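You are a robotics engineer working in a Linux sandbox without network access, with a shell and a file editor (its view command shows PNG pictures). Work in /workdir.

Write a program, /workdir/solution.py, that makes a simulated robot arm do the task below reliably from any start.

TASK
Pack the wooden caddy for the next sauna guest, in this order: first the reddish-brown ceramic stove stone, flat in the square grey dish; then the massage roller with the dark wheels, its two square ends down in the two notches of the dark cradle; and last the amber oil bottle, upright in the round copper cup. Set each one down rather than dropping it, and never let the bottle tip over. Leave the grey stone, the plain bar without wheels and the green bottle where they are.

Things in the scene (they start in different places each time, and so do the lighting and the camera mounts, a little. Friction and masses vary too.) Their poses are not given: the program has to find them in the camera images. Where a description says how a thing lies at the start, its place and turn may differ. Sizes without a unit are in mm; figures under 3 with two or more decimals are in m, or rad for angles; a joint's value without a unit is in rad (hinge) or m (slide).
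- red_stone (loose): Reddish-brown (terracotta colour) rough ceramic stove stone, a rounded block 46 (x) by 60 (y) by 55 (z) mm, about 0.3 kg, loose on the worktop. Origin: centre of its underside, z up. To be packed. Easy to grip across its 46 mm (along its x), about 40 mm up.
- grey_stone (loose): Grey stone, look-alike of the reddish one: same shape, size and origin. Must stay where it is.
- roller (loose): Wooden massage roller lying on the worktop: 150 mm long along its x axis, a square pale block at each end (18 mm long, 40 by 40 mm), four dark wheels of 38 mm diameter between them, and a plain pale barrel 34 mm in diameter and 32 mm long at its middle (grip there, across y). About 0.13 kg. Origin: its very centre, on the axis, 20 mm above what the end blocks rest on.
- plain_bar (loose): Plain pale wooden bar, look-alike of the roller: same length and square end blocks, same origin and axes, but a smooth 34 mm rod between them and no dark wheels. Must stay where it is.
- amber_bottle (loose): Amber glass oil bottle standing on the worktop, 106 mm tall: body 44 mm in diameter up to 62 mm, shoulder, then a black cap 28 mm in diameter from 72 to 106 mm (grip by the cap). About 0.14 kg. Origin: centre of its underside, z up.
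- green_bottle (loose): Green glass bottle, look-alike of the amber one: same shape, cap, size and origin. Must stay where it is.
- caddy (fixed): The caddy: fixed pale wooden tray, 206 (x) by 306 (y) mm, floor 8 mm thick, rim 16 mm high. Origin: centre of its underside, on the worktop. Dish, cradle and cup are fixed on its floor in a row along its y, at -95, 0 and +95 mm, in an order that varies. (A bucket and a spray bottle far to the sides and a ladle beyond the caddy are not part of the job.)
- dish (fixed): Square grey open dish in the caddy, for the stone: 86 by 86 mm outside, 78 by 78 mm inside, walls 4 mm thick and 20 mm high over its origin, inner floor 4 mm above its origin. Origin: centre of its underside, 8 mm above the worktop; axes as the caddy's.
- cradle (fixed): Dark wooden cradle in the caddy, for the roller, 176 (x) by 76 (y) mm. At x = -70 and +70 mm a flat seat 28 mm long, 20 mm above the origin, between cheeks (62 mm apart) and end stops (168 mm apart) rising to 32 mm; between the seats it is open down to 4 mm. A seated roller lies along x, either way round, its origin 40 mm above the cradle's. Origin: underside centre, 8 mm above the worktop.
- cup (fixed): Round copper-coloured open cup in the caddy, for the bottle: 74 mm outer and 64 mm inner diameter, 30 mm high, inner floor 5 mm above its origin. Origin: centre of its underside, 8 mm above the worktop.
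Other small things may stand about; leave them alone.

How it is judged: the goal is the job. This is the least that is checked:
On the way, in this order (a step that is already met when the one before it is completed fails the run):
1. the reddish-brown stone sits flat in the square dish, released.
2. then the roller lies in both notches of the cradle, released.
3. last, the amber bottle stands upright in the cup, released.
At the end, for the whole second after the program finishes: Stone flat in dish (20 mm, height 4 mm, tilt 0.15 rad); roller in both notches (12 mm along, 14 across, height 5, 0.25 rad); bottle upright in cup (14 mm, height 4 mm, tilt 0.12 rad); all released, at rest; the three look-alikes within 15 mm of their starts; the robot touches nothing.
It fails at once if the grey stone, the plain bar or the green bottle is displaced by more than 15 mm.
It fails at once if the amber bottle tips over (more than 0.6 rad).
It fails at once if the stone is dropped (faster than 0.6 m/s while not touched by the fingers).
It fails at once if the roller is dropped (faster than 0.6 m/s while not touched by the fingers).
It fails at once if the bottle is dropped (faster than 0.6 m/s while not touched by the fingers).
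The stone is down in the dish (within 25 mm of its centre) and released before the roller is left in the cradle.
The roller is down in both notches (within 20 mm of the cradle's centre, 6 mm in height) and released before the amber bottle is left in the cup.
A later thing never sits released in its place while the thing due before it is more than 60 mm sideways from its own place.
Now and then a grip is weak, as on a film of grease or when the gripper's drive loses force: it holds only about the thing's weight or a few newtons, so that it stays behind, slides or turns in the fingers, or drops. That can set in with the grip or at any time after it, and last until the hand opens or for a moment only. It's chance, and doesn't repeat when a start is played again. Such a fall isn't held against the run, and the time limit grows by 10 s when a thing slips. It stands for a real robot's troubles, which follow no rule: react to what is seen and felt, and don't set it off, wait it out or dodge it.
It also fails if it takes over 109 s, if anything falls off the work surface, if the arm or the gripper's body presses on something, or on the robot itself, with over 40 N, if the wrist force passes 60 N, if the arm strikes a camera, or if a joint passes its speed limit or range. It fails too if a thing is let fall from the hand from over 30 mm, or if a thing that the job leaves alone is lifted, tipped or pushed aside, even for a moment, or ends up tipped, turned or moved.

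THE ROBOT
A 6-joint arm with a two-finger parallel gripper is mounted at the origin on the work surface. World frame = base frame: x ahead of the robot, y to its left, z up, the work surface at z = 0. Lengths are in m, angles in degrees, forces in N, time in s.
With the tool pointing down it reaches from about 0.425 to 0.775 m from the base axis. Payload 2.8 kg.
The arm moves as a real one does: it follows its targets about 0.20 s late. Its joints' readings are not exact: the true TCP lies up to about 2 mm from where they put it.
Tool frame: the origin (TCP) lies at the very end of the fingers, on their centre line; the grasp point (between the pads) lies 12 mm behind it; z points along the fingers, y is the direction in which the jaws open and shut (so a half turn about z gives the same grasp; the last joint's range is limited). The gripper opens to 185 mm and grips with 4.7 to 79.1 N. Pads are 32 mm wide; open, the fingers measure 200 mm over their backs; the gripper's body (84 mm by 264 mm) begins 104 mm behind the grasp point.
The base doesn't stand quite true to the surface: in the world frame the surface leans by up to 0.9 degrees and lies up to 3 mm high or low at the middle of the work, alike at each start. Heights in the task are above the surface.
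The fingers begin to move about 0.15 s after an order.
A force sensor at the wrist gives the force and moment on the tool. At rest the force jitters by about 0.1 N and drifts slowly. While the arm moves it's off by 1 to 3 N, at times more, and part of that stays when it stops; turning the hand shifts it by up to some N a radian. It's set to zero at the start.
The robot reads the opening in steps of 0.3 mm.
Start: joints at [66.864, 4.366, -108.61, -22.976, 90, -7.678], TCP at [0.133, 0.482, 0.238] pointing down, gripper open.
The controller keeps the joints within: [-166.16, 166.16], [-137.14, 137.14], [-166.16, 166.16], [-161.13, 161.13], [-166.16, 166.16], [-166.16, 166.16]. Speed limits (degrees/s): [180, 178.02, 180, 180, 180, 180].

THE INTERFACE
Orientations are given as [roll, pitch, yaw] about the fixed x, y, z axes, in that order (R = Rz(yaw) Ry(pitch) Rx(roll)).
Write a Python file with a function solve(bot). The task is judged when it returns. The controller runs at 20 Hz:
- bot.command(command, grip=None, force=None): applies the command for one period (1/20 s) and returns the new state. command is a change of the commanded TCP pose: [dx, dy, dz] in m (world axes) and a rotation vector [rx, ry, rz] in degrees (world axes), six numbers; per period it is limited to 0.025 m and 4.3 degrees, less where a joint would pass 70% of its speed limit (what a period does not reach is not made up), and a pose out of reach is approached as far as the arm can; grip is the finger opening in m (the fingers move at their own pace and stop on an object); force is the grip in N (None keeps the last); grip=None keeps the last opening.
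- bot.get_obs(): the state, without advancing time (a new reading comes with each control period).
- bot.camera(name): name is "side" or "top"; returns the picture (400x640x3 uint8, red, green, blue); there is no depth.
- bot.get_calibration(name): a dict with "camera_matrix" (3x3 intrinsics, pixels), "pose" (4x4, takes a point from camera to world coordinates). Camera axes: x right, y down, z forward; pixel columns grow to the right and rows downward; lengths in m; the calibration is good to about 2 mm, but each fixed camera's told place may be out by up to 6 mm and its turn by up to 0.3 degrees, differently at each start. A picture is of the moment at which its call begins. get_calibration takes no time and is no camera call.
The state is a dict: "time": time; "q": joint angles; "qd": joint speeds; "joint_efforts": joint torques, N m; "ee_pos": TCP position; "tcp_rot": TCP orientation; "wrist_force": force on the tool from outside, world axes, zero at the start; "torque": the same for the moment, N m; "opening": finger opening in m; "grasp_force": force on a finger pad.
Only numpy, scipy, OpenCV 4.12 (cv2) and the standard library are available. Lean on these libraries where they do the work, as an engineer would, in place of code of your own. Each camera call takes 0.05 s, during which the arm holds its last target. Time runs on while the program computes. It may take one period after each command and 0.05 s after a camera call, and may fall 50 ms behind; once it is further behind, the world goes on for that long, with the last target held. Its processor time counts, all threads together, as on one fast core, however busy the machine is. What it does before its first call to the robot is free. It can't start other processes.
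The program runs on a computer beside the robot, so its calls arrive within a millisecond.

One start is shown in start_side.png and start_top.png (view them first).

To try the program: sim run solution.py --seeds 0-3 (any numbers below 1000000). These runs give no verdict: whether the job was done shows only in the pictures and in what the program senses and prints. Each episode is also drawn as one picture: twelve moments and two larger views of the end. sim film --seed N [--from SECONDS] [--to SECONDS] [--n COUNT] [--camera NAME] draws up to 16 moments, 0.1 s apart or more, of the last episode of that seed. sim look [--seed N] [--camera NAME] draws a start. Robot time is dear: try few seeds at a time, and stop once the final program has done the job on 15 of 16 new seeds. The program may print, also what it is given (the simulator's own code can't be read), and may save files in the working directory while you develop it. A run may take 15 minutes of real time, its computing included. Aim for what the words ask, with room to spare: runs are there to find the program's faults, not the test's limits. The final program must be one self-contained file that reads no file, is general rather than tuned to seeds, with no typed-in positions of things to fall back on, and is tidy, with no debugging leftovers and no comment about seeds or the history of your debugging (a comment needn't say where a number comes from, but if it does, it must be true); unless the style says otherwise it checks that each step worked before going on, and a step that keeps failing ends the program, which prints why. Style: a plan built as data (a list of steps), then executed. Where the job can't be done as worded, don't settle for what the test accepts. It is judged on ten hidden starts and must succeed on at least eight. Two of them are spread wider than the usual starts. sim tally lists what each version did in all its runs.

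View /workdir/start_side.png

View /workdir/start_top.png

```bash
cd /workdir; ls -la; sim --help; sim run --help; sim look --help; nproc; python3 -V
```

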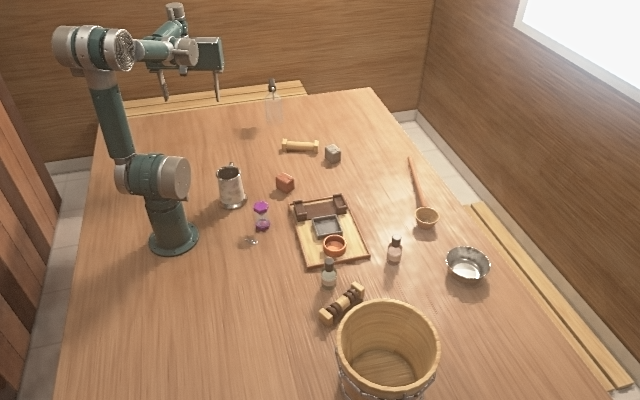

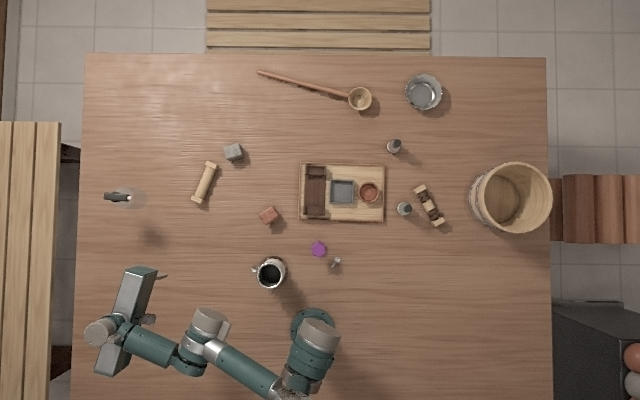

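```text
total 672
drwxr-xr-x  3 agent agent   4096 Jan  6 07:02 .
drwxr-xr-x 23 root  root    4096 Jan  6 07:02 ..
drwxr-xr-x  2 agent agent   4096 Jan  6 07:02 pics
-rw-r--r--  1 agent agent 348499 Jan  1  1970 start_side.png
-rw-r--r--  1 agent agent 321435 Jan  1  1970 start_top.png
usage: sim [-h] {run,look,film,tally} ...

positional arguments:
  {run,look,film,tally}

options:
  -h, --help            show this help message and exit
usage: sim run [-h] [--seeds SEEDS] [--film] program

positional arguments:
  program

options:
  -h, --help     show this help message and exit
  --seeds SEEDS
  --film
usage: sim look [-h] [--seed SEED] [--camera CAMERA]

options:
  -h, --help       show this help message and exit
  --seed SEED
  --camera CAMERA
4
Python 3.13.15
```

View /workdir/pics/look_1.png

```bash
cd /workdir; sed -i '/print(/d' grab.py; sim run grab.py --seeds 2-15 | grep -c ran; i=0; for f in $(ls data/g_*); do echo $f; done; ls pics
```

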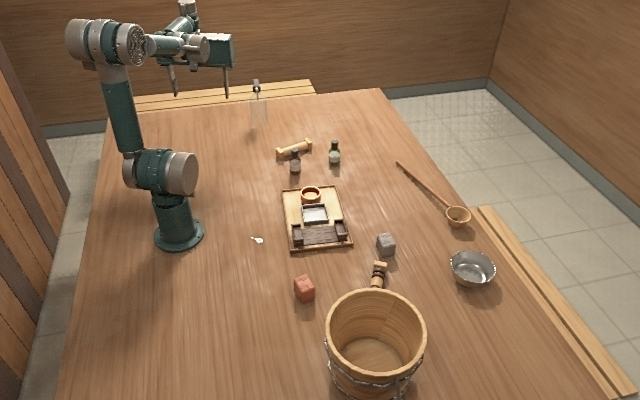

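```text
14
data/g_1799218979402950182.pkl
data/g_1799218979476746939.pkl
data/g_1799218991117965131.pkl
data/g_1799218991979921812.pkl
data/g_1799218991985188533.pkl
data/g_1799218992146578534.pkl
data/g_1799218994692617165.pkl
data/g_1799218996186697965.pkl
data/g_1799218996204267621.pkl
data/g_1799218996456029754.pkl
data/g_1799218998436579574.pkl
data/g_1799219000050837292.pkl
data/g_1799219000242800969.pkl
data/g_1799219000446043696.pkl
data/g_1799219001960405402.pkl
data/g_1799219003112541287.pkl
look_1.png
```

```bash
cd /workdir; cat > mont.py <<'E'
import pickle,glob,cv2,numpy as np
fs=sorted(glob.glob('data/g_*'))
D=[pickle.load(open(f,'rb')) for f in fs]
for k in range(2):
  for n,(x0,x1,y0,y1) in dict(top=(160,480,100,290),side=(190,470,110,350)).items():
    ims=[cv2.putText(cv2.resize(d[n][0][y0:y1,x0:x1,::-1],None,fx=2.5,fy=2.5,interpolation=cv2.INTER_CUBIC),str(k*8+i),(5,20),0,.7,(255,255,255),2) for i,d in enumerate(D[k*8:k*8+8])]
    cv2.imwrite(f'pics/m_{n}{k}.png',np.vstack([np.hstack(ims[i:i+2]) for i in range(0,8,2)]) if n=='top' else np.vstack([np.hstack(ims[i:i+3]+[ims[0]*0]*(3-len(ims[i:i+3]))) for i in range(0,8,3)]))
d=D[0]
print(np.std(d['top'][0].astype(float)-d['top'][1]))
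for d in D: print(d['top_cal']['pose'][:3,3],d['side_cal']['pose'][:3,3],d['top_cal']['camera_matrix'][0,0])
E
python3 mont.py
```

View /workdir/pics/m_top0.png

View /workdir/pics/m_top1.png

View /workdir/pics/m_side0.png

View /workdir/pics/m_side1.png

```text
2.26185884085927
[ 0.36631947 -0.01625371  1.61115021] [ 0.17180854 -1.13664434  1.07898985] 445.29947104648977
[0.36590186 0.00426981 1.59285891] [ 0.1883365  -1.13924356  1.07503602] 445.29947104648977
[ 0.36370424 -0.02437753  1.59431821] [ 0.17323792 -1.12826664  1.08288251] 445.29947104648977
[ 0.39220418 -0.02761547  1.62760783] [ 0.18931306 -1.12619662  1.071912  ] 445.29947104648977
[ 0.38229756 -0.0247046   1.61709012] [ 0.16489923 -1.12777899  1.07275777] 445.29947104648977
[ 0.36935467 -0.01641304  1.62454755] [ 0.17805948 -1.13953607  1.09320168] 445.29947104648977
[ 0.36157331 -0.0117929   1.59112844] [ 0.17350344 -1.11303558  1.06536427] 445.29947104648977
[ 0.35066062 -0.01645514  1.60132115] [ 0.16452366 -1.14262296  1.07279093] 445.29947104648977
[ 0.3654523  -0.00193259  1.62726334] [ 0.19668997 -1.11895969  1.07399577] 445.29947104648977
[ 0.38043117 -0.02138392  1.61016436] [ 0.16406696 -1.11572188  1.0770005 ] 445.29947104648977
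[ 0.36199405 -0.02325766  1.61386234] [ 0.18260173 -1.1134371   1.07186371] 445.29947104648977
[ 0.37683307 -0.01484902  1.62737975] [ 0.18850581 -1.15051181  1.08370759] 445.29947104648977
[ 0.37414433 -0.00266668  1.59866054] [ 0.18947403 -1.11615473  1.09326567] 445.29947104648977
[ 0.38962372 -0.00561349  1.6222854 ] [ 0.19504166 -1.13582532  1.08486052] 445.29947104648977
[ 3.95007456e-01 -1.18586651e-03  1.60239039e+00] [ 0.16503184 -1.14544412  1.08753453] 445.29947104648977
[ 0.3952514  -0.02783797  1.6207006 ] [ 0.19195068 -1.13335271  1.07449381] 445.29947104648977
```

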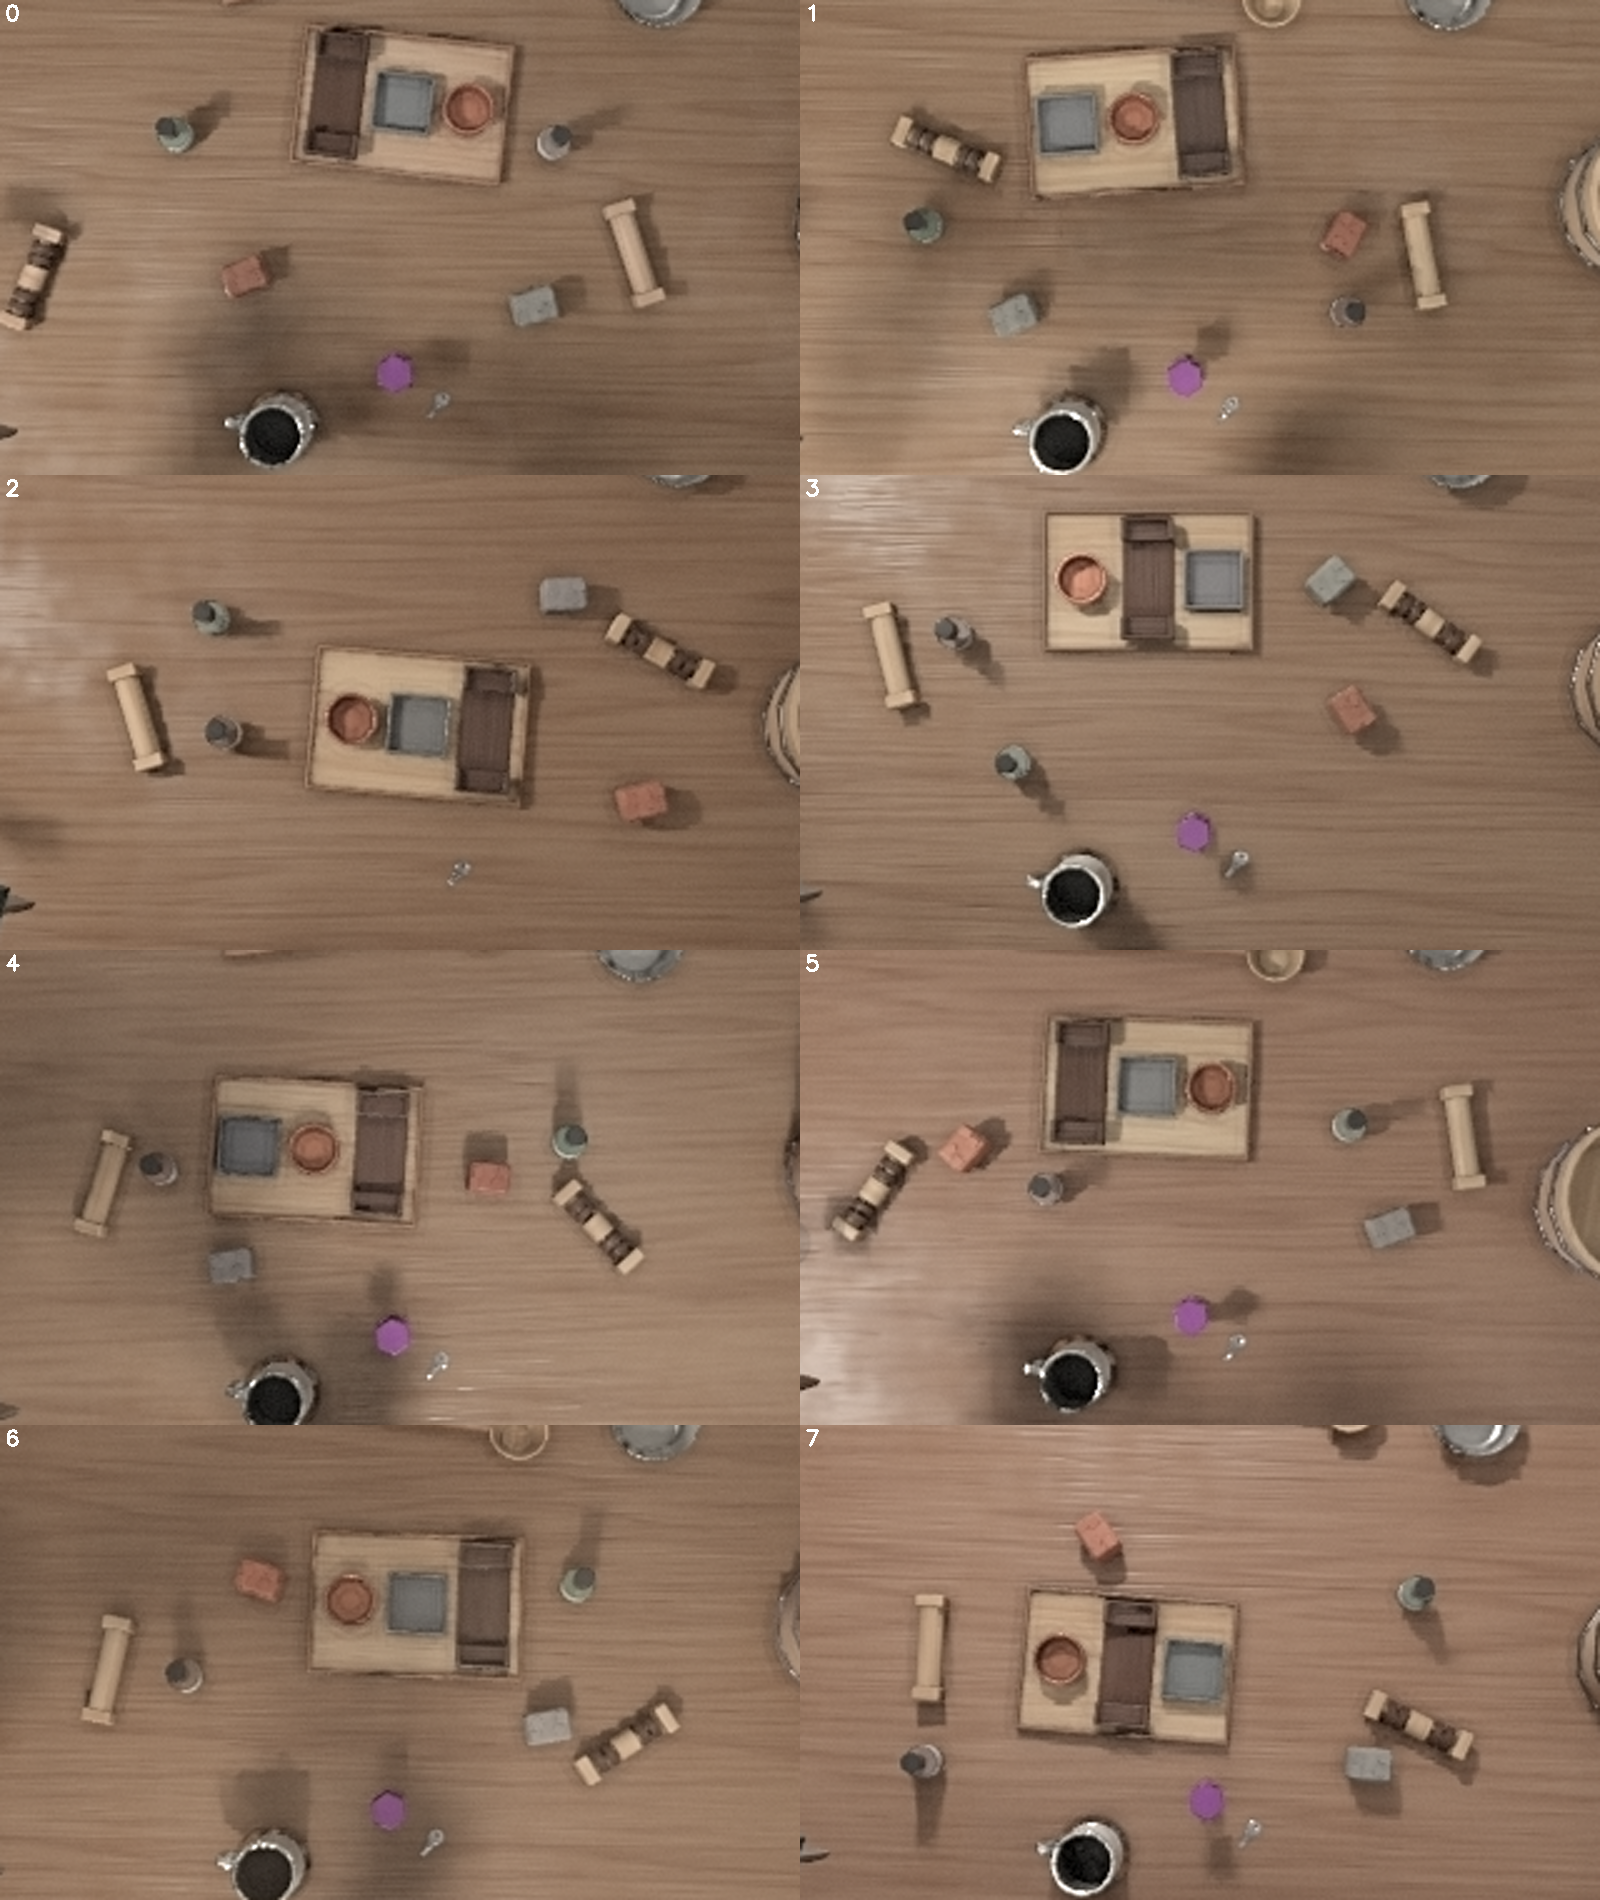

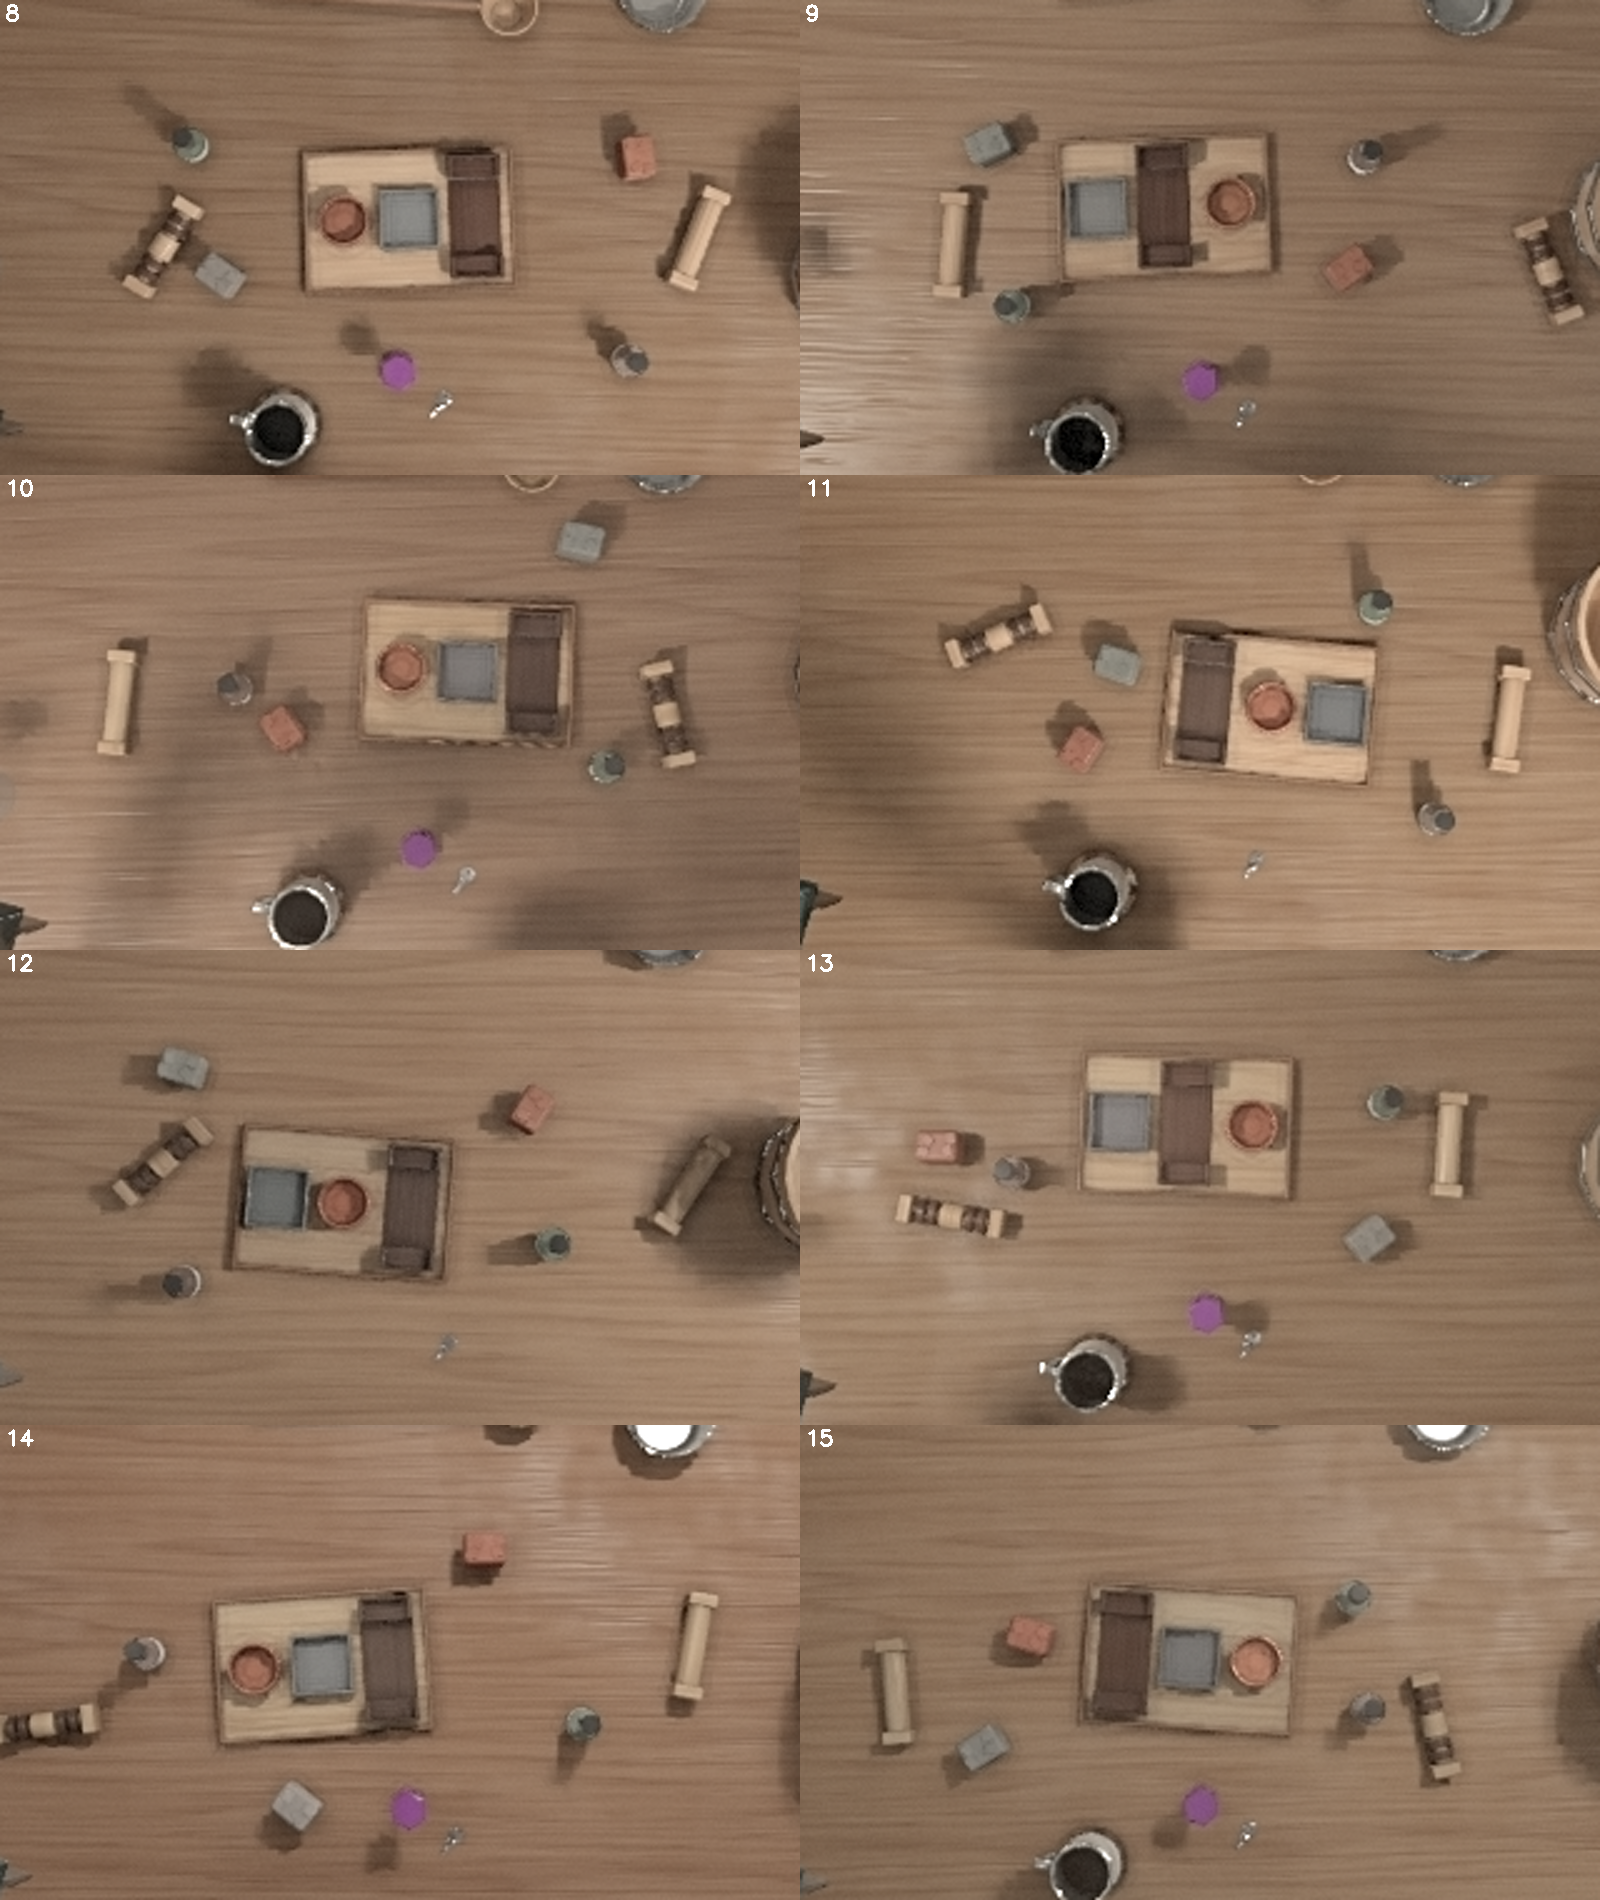

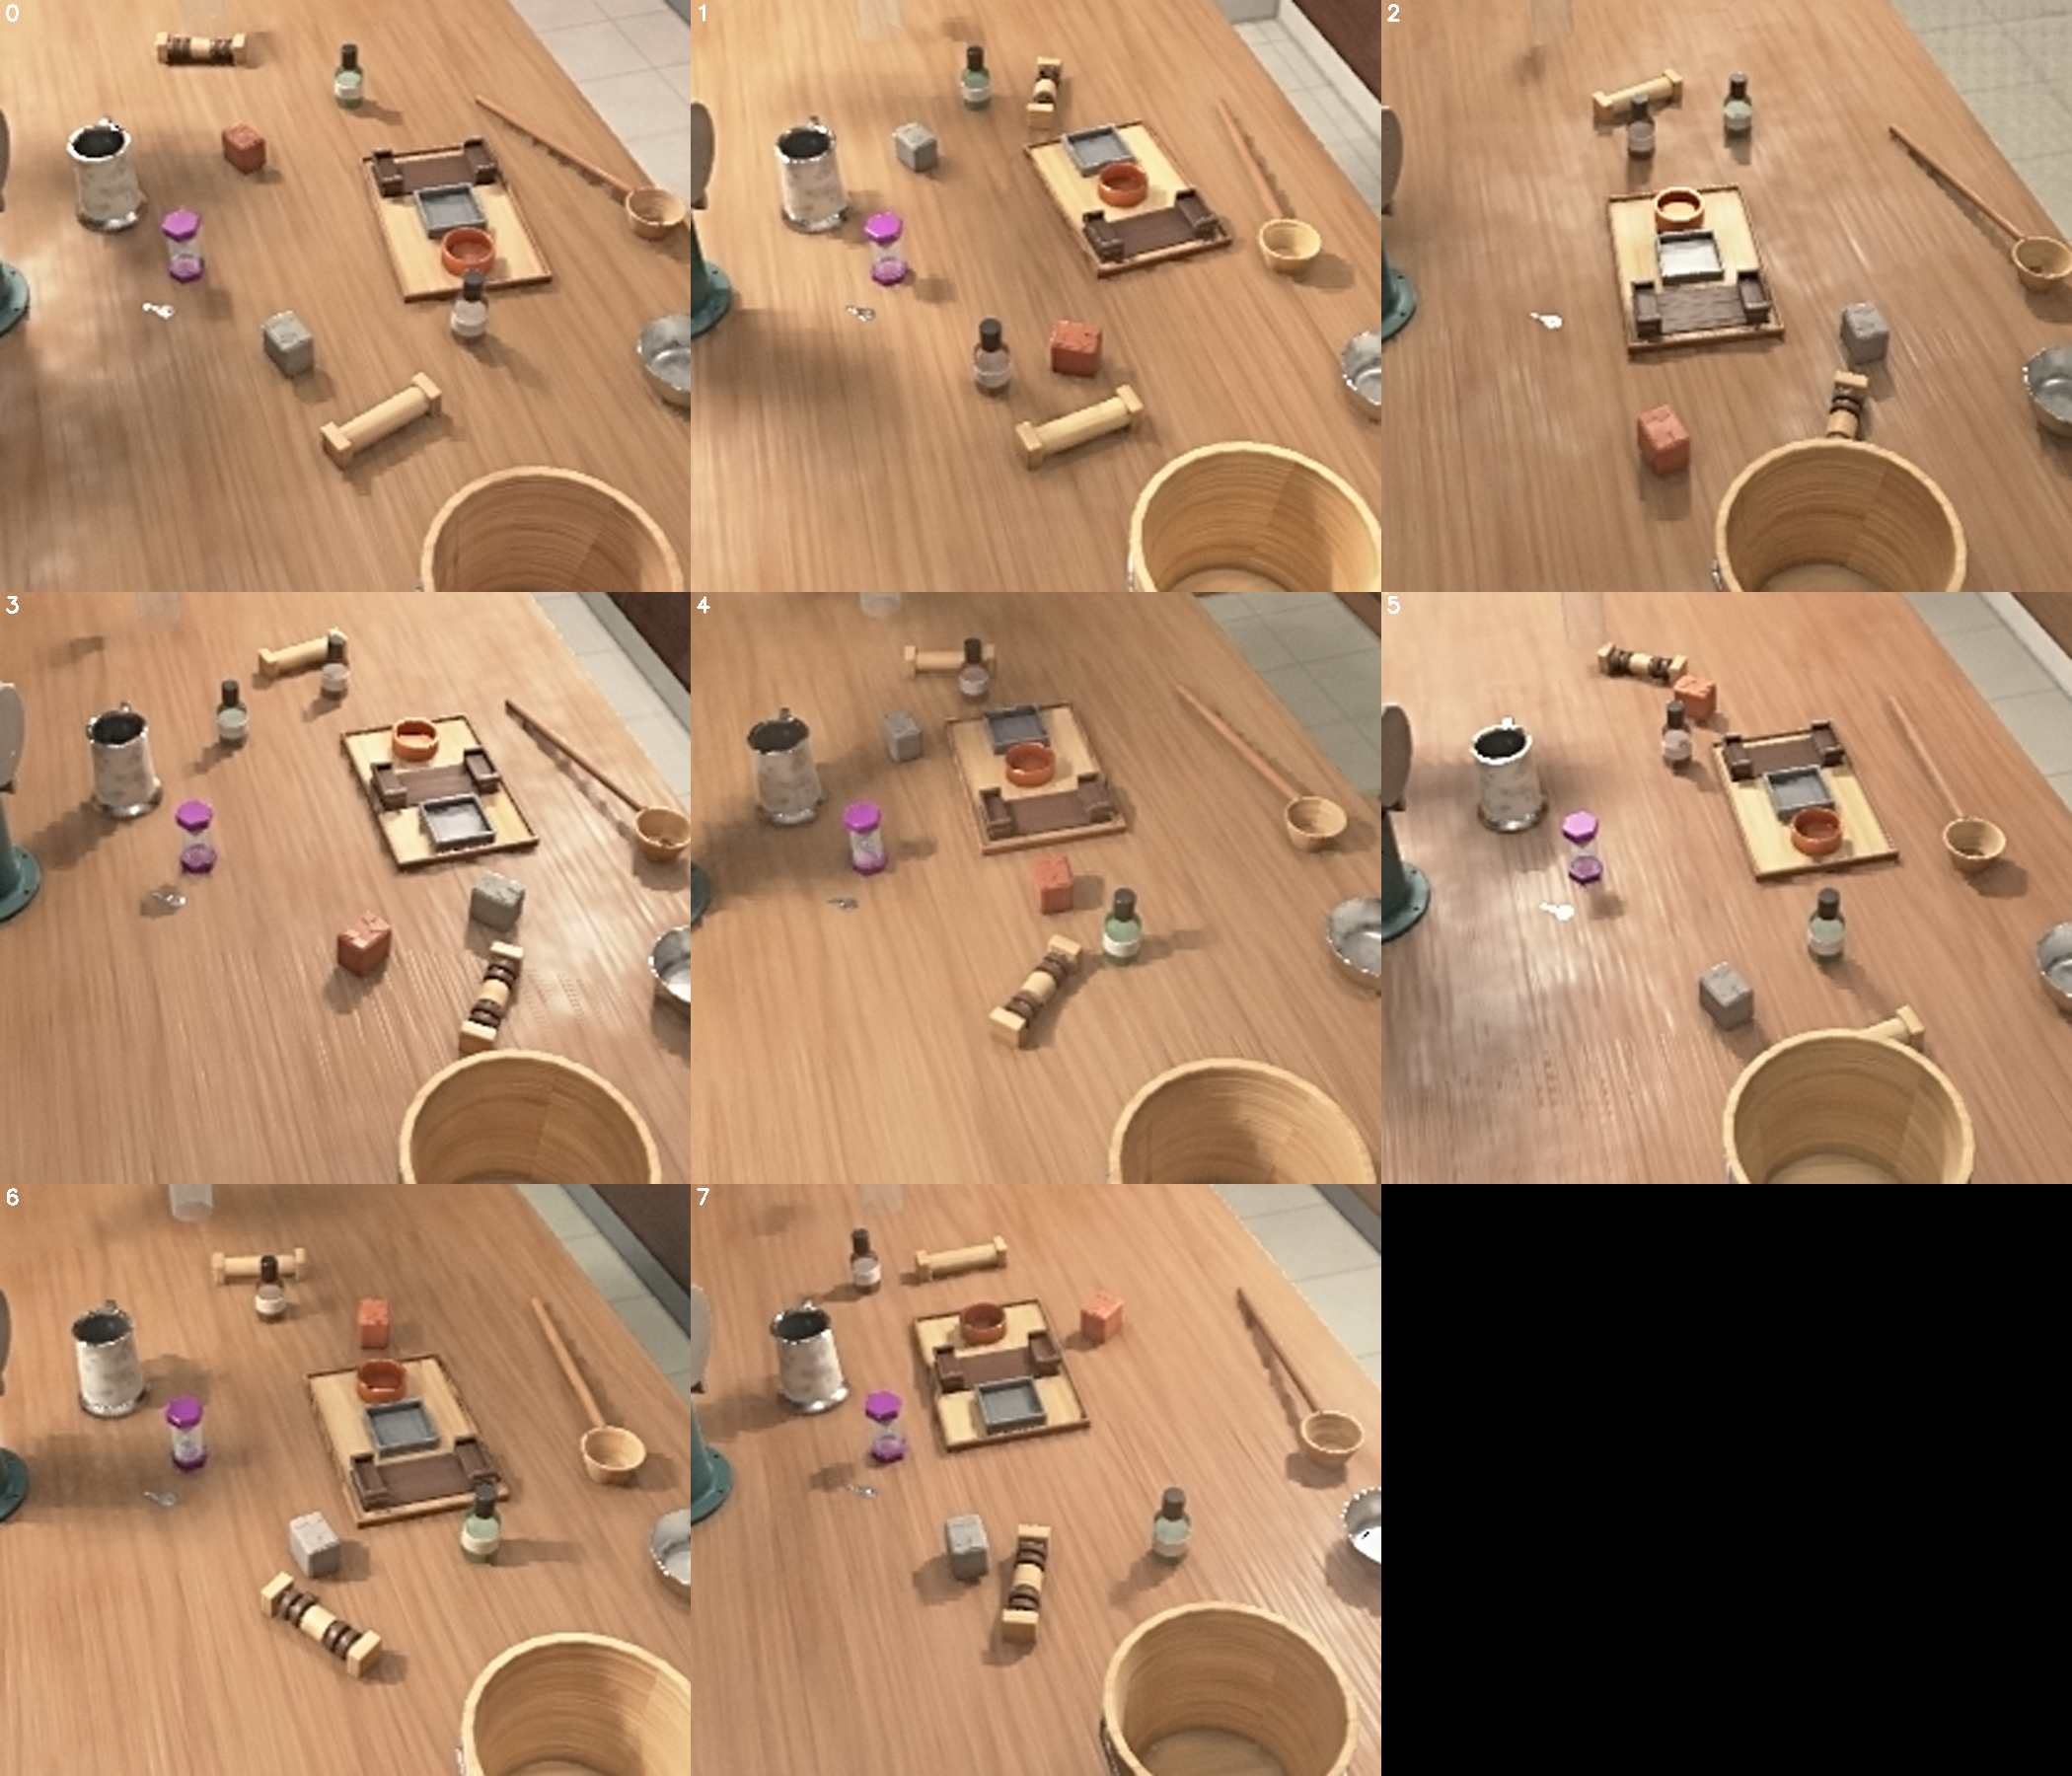

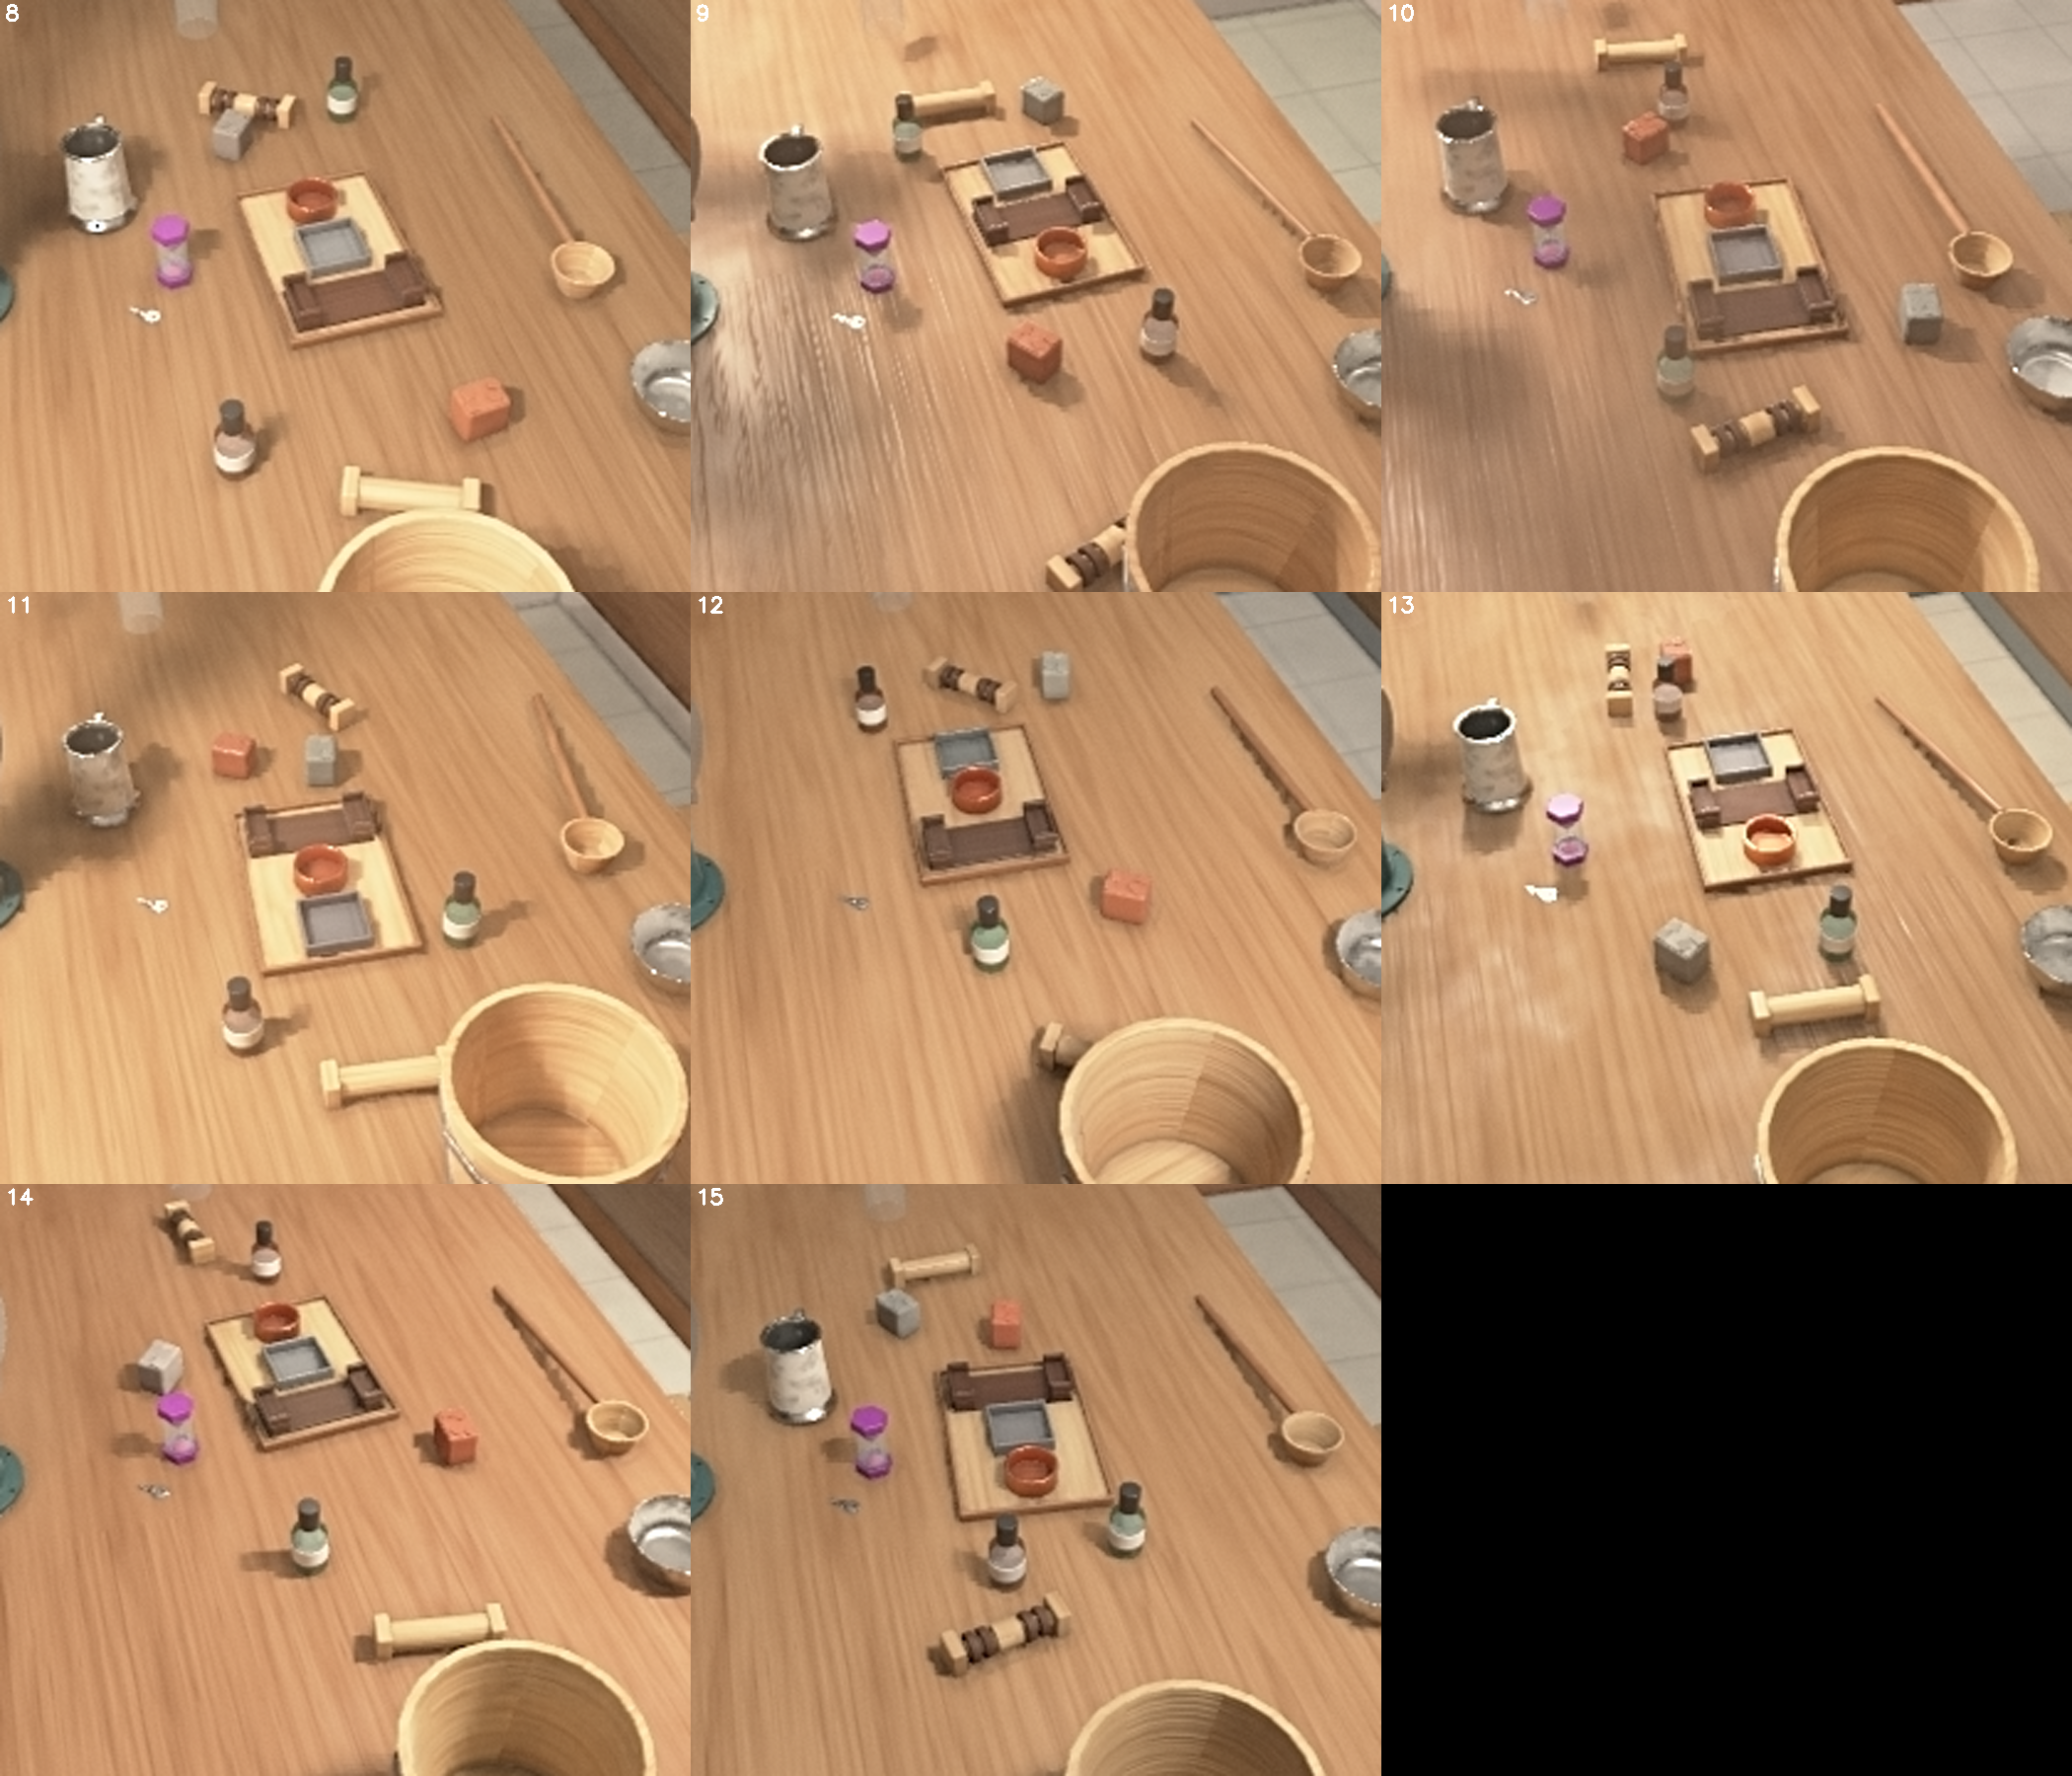

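```bash
cd /workdir; cat > ex1.py <<'E'
import numpy as np, time, pickle
from scipy.spatial.transform import Rotation as Ro
def down(yaw,pitch=0): return Ro.from_euler('xyz',[180,pitch,yaw],degrees=True)
class A:
    def __init__(s,bot):
        s.b=bot; s.o=bot.get_obs(); s.p=s.o['ee_pos'].copy(); s.R=Ro.from_euler('xyz',s.o['tcp_rot'],degrees=True); s.log=[]
    def step(s,p=None,R=None,**k):
        p=s.p if p is None else p; R=s.R if R is None else R
        s.o=s.b.command(np.r_[p-s.p,(R*s.R.inv()).as_rotvec(degrees=True)],**k); s.p=p; s.R=R; s.log.append((p,s.o))
    def move(s,p,R,v=.25,w=50):
        p=np.array(p,float);p0,R0=s.p,s.R; rv=(R*R0.inv()).as_rotvec()
        n=int(max(np.linalg.norm(p-p0)/v,np.degrees(np.linalg.norm(rv))/w,.3)*20*1.57)+1
        for i in range(1,n+1):
            u=.5-.5*np.cos(np.pi*i/n); s.step(p0+u*(p-p0),Ro.from_rotvec(rv*u)*R0)
    def wait(s,t,**k):
        for _ in range(int(t*20)): s.step(**k)
def solve(bot):
    a=A(bot); shots=[]
    def shot(): shots.append(dict(top=bot.camera('top'),side=bot.camera('side'),obs=bot.get_obs())); print(np.round(a.p,4),np.round(a.o['ee_pos']-a.p,4),np.round(a.o['tcp_rot'],2),np.round(a.o['q'],1),a.o['opening'],np.round(a.o['wrist_force'],1))
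    shot()
    a.move([.42,.3,.25],down(40)); a.move([.55,0,.2],down(90)); a.wait(.6); shot()
    a.wait(2.5,grip=0.0,force=10); shot()
    a.move([.55,0,.2],down(0)); a.wait(.6); shot()
    a.move([.62,0,.16],down(0,-40)); a.wait(.6); shot()
    a.wait(1.5,grip=0.09); shot()
    a.move([.3,-.6,.55],down(-90)); a.wait(.6); shot()
    a.move([.3,-.6,.55],down(0)); a.wait(.6); shot()
    a.wait(1.5,grip=0.0); shot()
    for xy in [(.42,-.15),(.74,-.1),(.72,.2),(.4,.2),(.42,.42)]:
        a.move([*xy,.25],down(0)); a.move([*xy,.02],down(0)); a.wait(.5)
        f0=a.o['wrist_force'][2]
        while a.o['wrist_force'][2]-f0<3 and a.p[2]>-.015: a.step(a.p-[0,0,.0005])
        print('touch',a.o['ee_pos'],a.p[2],a.o['wrist_force'][2]-f0,a.o['time'])
        a.wait(.3); print('   ',a.o['ee_pos'],a.o['wrist_force'][2]-f0)
        a.move([*xy,.25],down(0))
    pickle.dump(dict(shots=shots,log=a.log,top_cal=bot.get_calibration('top'),side_cal=bot.get_calibration('side')),open('data/ex1.pkl','wb'))
E
sim run ex1.py --seeds 2
```

```text
seed 2: stopped at 30.28 s: the force at the wrist passed 60 N (30.28 s)
  peaks (forces smoothed over 0.04 s; joint_speed as a share of its limit): {'wrist_N': 104.0, 'joint_speed': 0.67}
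  printed:
    [0.1331 0.4815 0.2377] [0. 0. 0.] [-1.7999e+02  1.1000e-01  7.4540e+01] [  66.9    4.4 -108.7  -22.9   90.    -7.7] 0.184704 [0. 0. 0.]
    [0.55 0.   0.2 ] [0.     0.0006 0.0008] [-1.800e+02 -1.100e-01  9.002e+01] [  -7.    14.5 -104.7  -29.2   90.1  -97. ] 0.184704 [ 0.1  0.4 -0. ]
    [0.55 0.   0.2 ] [0.0002 0.0004 0.0008] [ 1.7999e+02 -1.1000e-01  9.0000e+01] [  -7.    14.6 -104.6  -29.2   90.1  -97. ] 0.000624 [0.2 0.3 0.1]
    [0.55 0.   0.2 ] [ 0.0006 -0.0001  0.0009] [-1.8e+02 -1.4e-01 -5.0e-02] [  -7.    14.6 -104.7  -29.4   90.    -6.9] 0.000624 [-1.6 -0.7 -0. ]
    [0.62 0.   0.16] [-0.0002  0.0006  0.001 ] [ 1.7995e+02 -4.0080e+01  3.0000e-02] [  -8.6   46.  -132.  -127.8   95.5   -6.7] 0.000624 [-1.6 -0.7 -0.2]
    [0.62 0.   0.16] [0.0002 0.0004 0.0008] [179.99 -40.11  -0.  ] [  -8.7   46.1 -131.9 -127.8   95.6   -6.7] 0.08985599999999999 [-1.7 -0.7 -0.3]
    [ 0.3  -0.6   0.55] [-0.0123  0.0378 -0.0483] [-178.48   -3.43  -88.98] [-69.1  38.3  -0.   47.9  90.3  19.9] 0.08985599999999999 [-2.4  0.8 -0.1]
    [ 0.3  -0.6   0.55] [-0.0169  0.0479 -0.0625] [-179.03   -4.17    0.99] [-71.   38.6  -0.   51.   94.3 -72. ] 0.08985599999999999 [-1.6 -0.9  0.3]
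    [ 0.3  -0.6   0.55] [-0.0169  0.048  -0.0625] [-179.03   -4.17    1.  ] [-71.   38.6  -0.   51.   94.3 -72. ] 0.000624 [-1.6 -0.9  0.2]
seed 2 drawn, picture: /workdir/pics/film_17_2.png
1 run
```

```bash
cd /workdir; python3 - <<'E'
s=open('ex1.py').read()
s=s.replace("[.3,-.6,.55]","[.3,-.42,.42]")
s=s.replace("s.log.append((p,s.o))","s.log.append((p,s.o)); assert np.linalg.norm(s.o['wrist_force'])<30")
s=s.replace("        a.move([*xy,.25],down(0)); a.move([*xy,.02]","        a.move([*xy,.15],down(0)); a.wait(.4); assert np.linalg.norm(a.o['ee_pos']-a.p)<.005; a.move([*xy,.015]").replace("a.move([*xy,.25],down(0))","a.move([*xy,.15],down(0))")
s=s.replace("(.74,-.1),(.72,.2)","(.74,-.05),(.72,.15)")
open('ex1.py','w').write(s)
E
sim run ex1.py --seeds 2; python3 - <<'E'
import pickle,cv2,numpy as np
d=pickle.load(open('data/ex1.pkl','rb'))
S=d['shots']
cv2.imwrite('pics/a.png',np.vstack([np.hstack([cv2.resize(S[i][n][20:300,160:480,::-1],None,fx=2.5,fy=2.5,interpolation=cv2.INTER_CUBIC) for n in('top','side')]) for i in (1,3,5)]))
cv2.imwrite('pics/b.png',np.vstack([np.hstack([S[i][n][...,::-1] for n in('top','side')]) for i in (6,7,8)]))
E
```

View /workdir/pics/a.png

View /workdir/pics/b.png

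```text
seed 2: stopped at 29.05 s: the program stopped with an error, or used up its computing time (29.05 s)
  peaks (forces smoothed over 0.04 s; joint_speed as a share of its limit): {'wrist_N': 30.5, 'joint_speed': 0.67}
  printed:
    Traceback (most recent call last):
      File "/workdir/ex1.py", line 34, in solve
        a.wait(.3); print('   ',a.o['ee_pos'],a.o['wrist_force'][2]-f0)
        ~~~~~~^^^^
      File "/workdir/ex1.py", line 16, in wait
        for _ in range(int(t*20)): s.step(**k)
                                   ~~~~~~^^^^^
      File "/workdir/ex1.py", line 9, in step
        s.o=s.b.command(np.r_[p-s.p,(R*s.R.inv()).as_rotvec(degrees=True)],**k); s.p=p; s.R=R; s.log.append((p,s.o)); assert np.linalg.norm(s.o['wrist_force'])<30
                                                                                                                             ^^^^^^^^^^^^^^^^^^^^^^^^^^^^^^^^^^^^^
    AssertionError
    [0.1331 0.4815 0.2377] [0. 0. 0.] [-1.7999e+02  1.1000e-01  7.4540e+01] [  66.9    4.4 -108.7  -22.9   90.    -7.7] 0.184704 [0. 0. 0.]
    [0.55 0.   0.2 ] [0.     0.0006 0.0008] [-1.800e+02 -1.100e-01  9.002e+01] [  -7.    14.5 -104.7  -29.2   90.1  -97. ] 0.184704 [ 0.1  0.4 -0. ]
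    [0.55 0.   0.2 ] [0.0002 0.0004 0.0008] [ 1.7999e+02 -1.1000e-01  9.0000e+01] [  -7.    14.6 -104.6  -29.2   90.1  -97. ] 0.000624 [0.2 0.3 0.1]
    [0.55 0.   0.2 ] [ 0.0006 -0.0001  0.0009] [-1.8e+02 -1.4e-01 -5.0e-02] [  -7.    14.6 -104.7  -29.4   90.    -6.9] 0.000624 [-1.6 -0.7 -0. ]
    [0.62 0.   0.16] [-0.0002  0.0006  0.001 ] [ 1.7995e+02 -4.0080e+01  3.0000e-02] [  -8.6   46.  -132.  -127.8   95.5   -6.7] 0.000624 [-1.6 -0.7 -0.2]
    [0.62 0.   0.16] [0.0002 0.0004 0.0008] [179.99 -40.11  -0.  ] [  -8.7   46.1 -131.9 -127.8   95.6   -6.7] 0.08985599999999999 [-1.7 -0.7 -0.3]
    [ 0.3  -0.42  0.42] [0.0002 0.0006 0.0007] [ 1.7999e+02 -1.0000e-01 -8.9990e+01] [-61.8   4.9 -69.6  15.4  89.9  28.2] 0.08985599999999999 [-2.5  0.9  0. ]
    [ 0.3  -0.42  0.42] [0.0002 0.0003 0.0008] [ 1.7998e+02 -1.0000e-01 -1.0000e-02] [-61.9   5.  -69.6  15.4  90.1 -61.9] 0.08985599999999999 [-1.5 -0.9  0. ]
    [ 0.3  -0.42  0.42] [0.0002 0.0003 0.0007] [ 1.7999e+02 -1.1000e-01  0.0000e+00] [-61.9   5.  -69.6  15.4  90.1 -61.9] 0.000624 [-1.4 -0.9  0.1]
    touch [ 0.42046645 -0.14966601  0.01451515] 0.01150000000000001 22.84831261773169 29.0
seed 2 drawn, picture: /workdir/pics/film_18_2.png
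1 run
Traceback (most recent call last):
  File "<stdin>", line 2, in <module>
FileNotFoundError: [Errno 2] No such file or directory: 'data/ex1.pkl'
```

```text
The path /workdir/pics/a.png does not exist. Please provide a valid path.
```

```text
The path /workdir/pics/b.png does not exist. Please provide a valid path.
```

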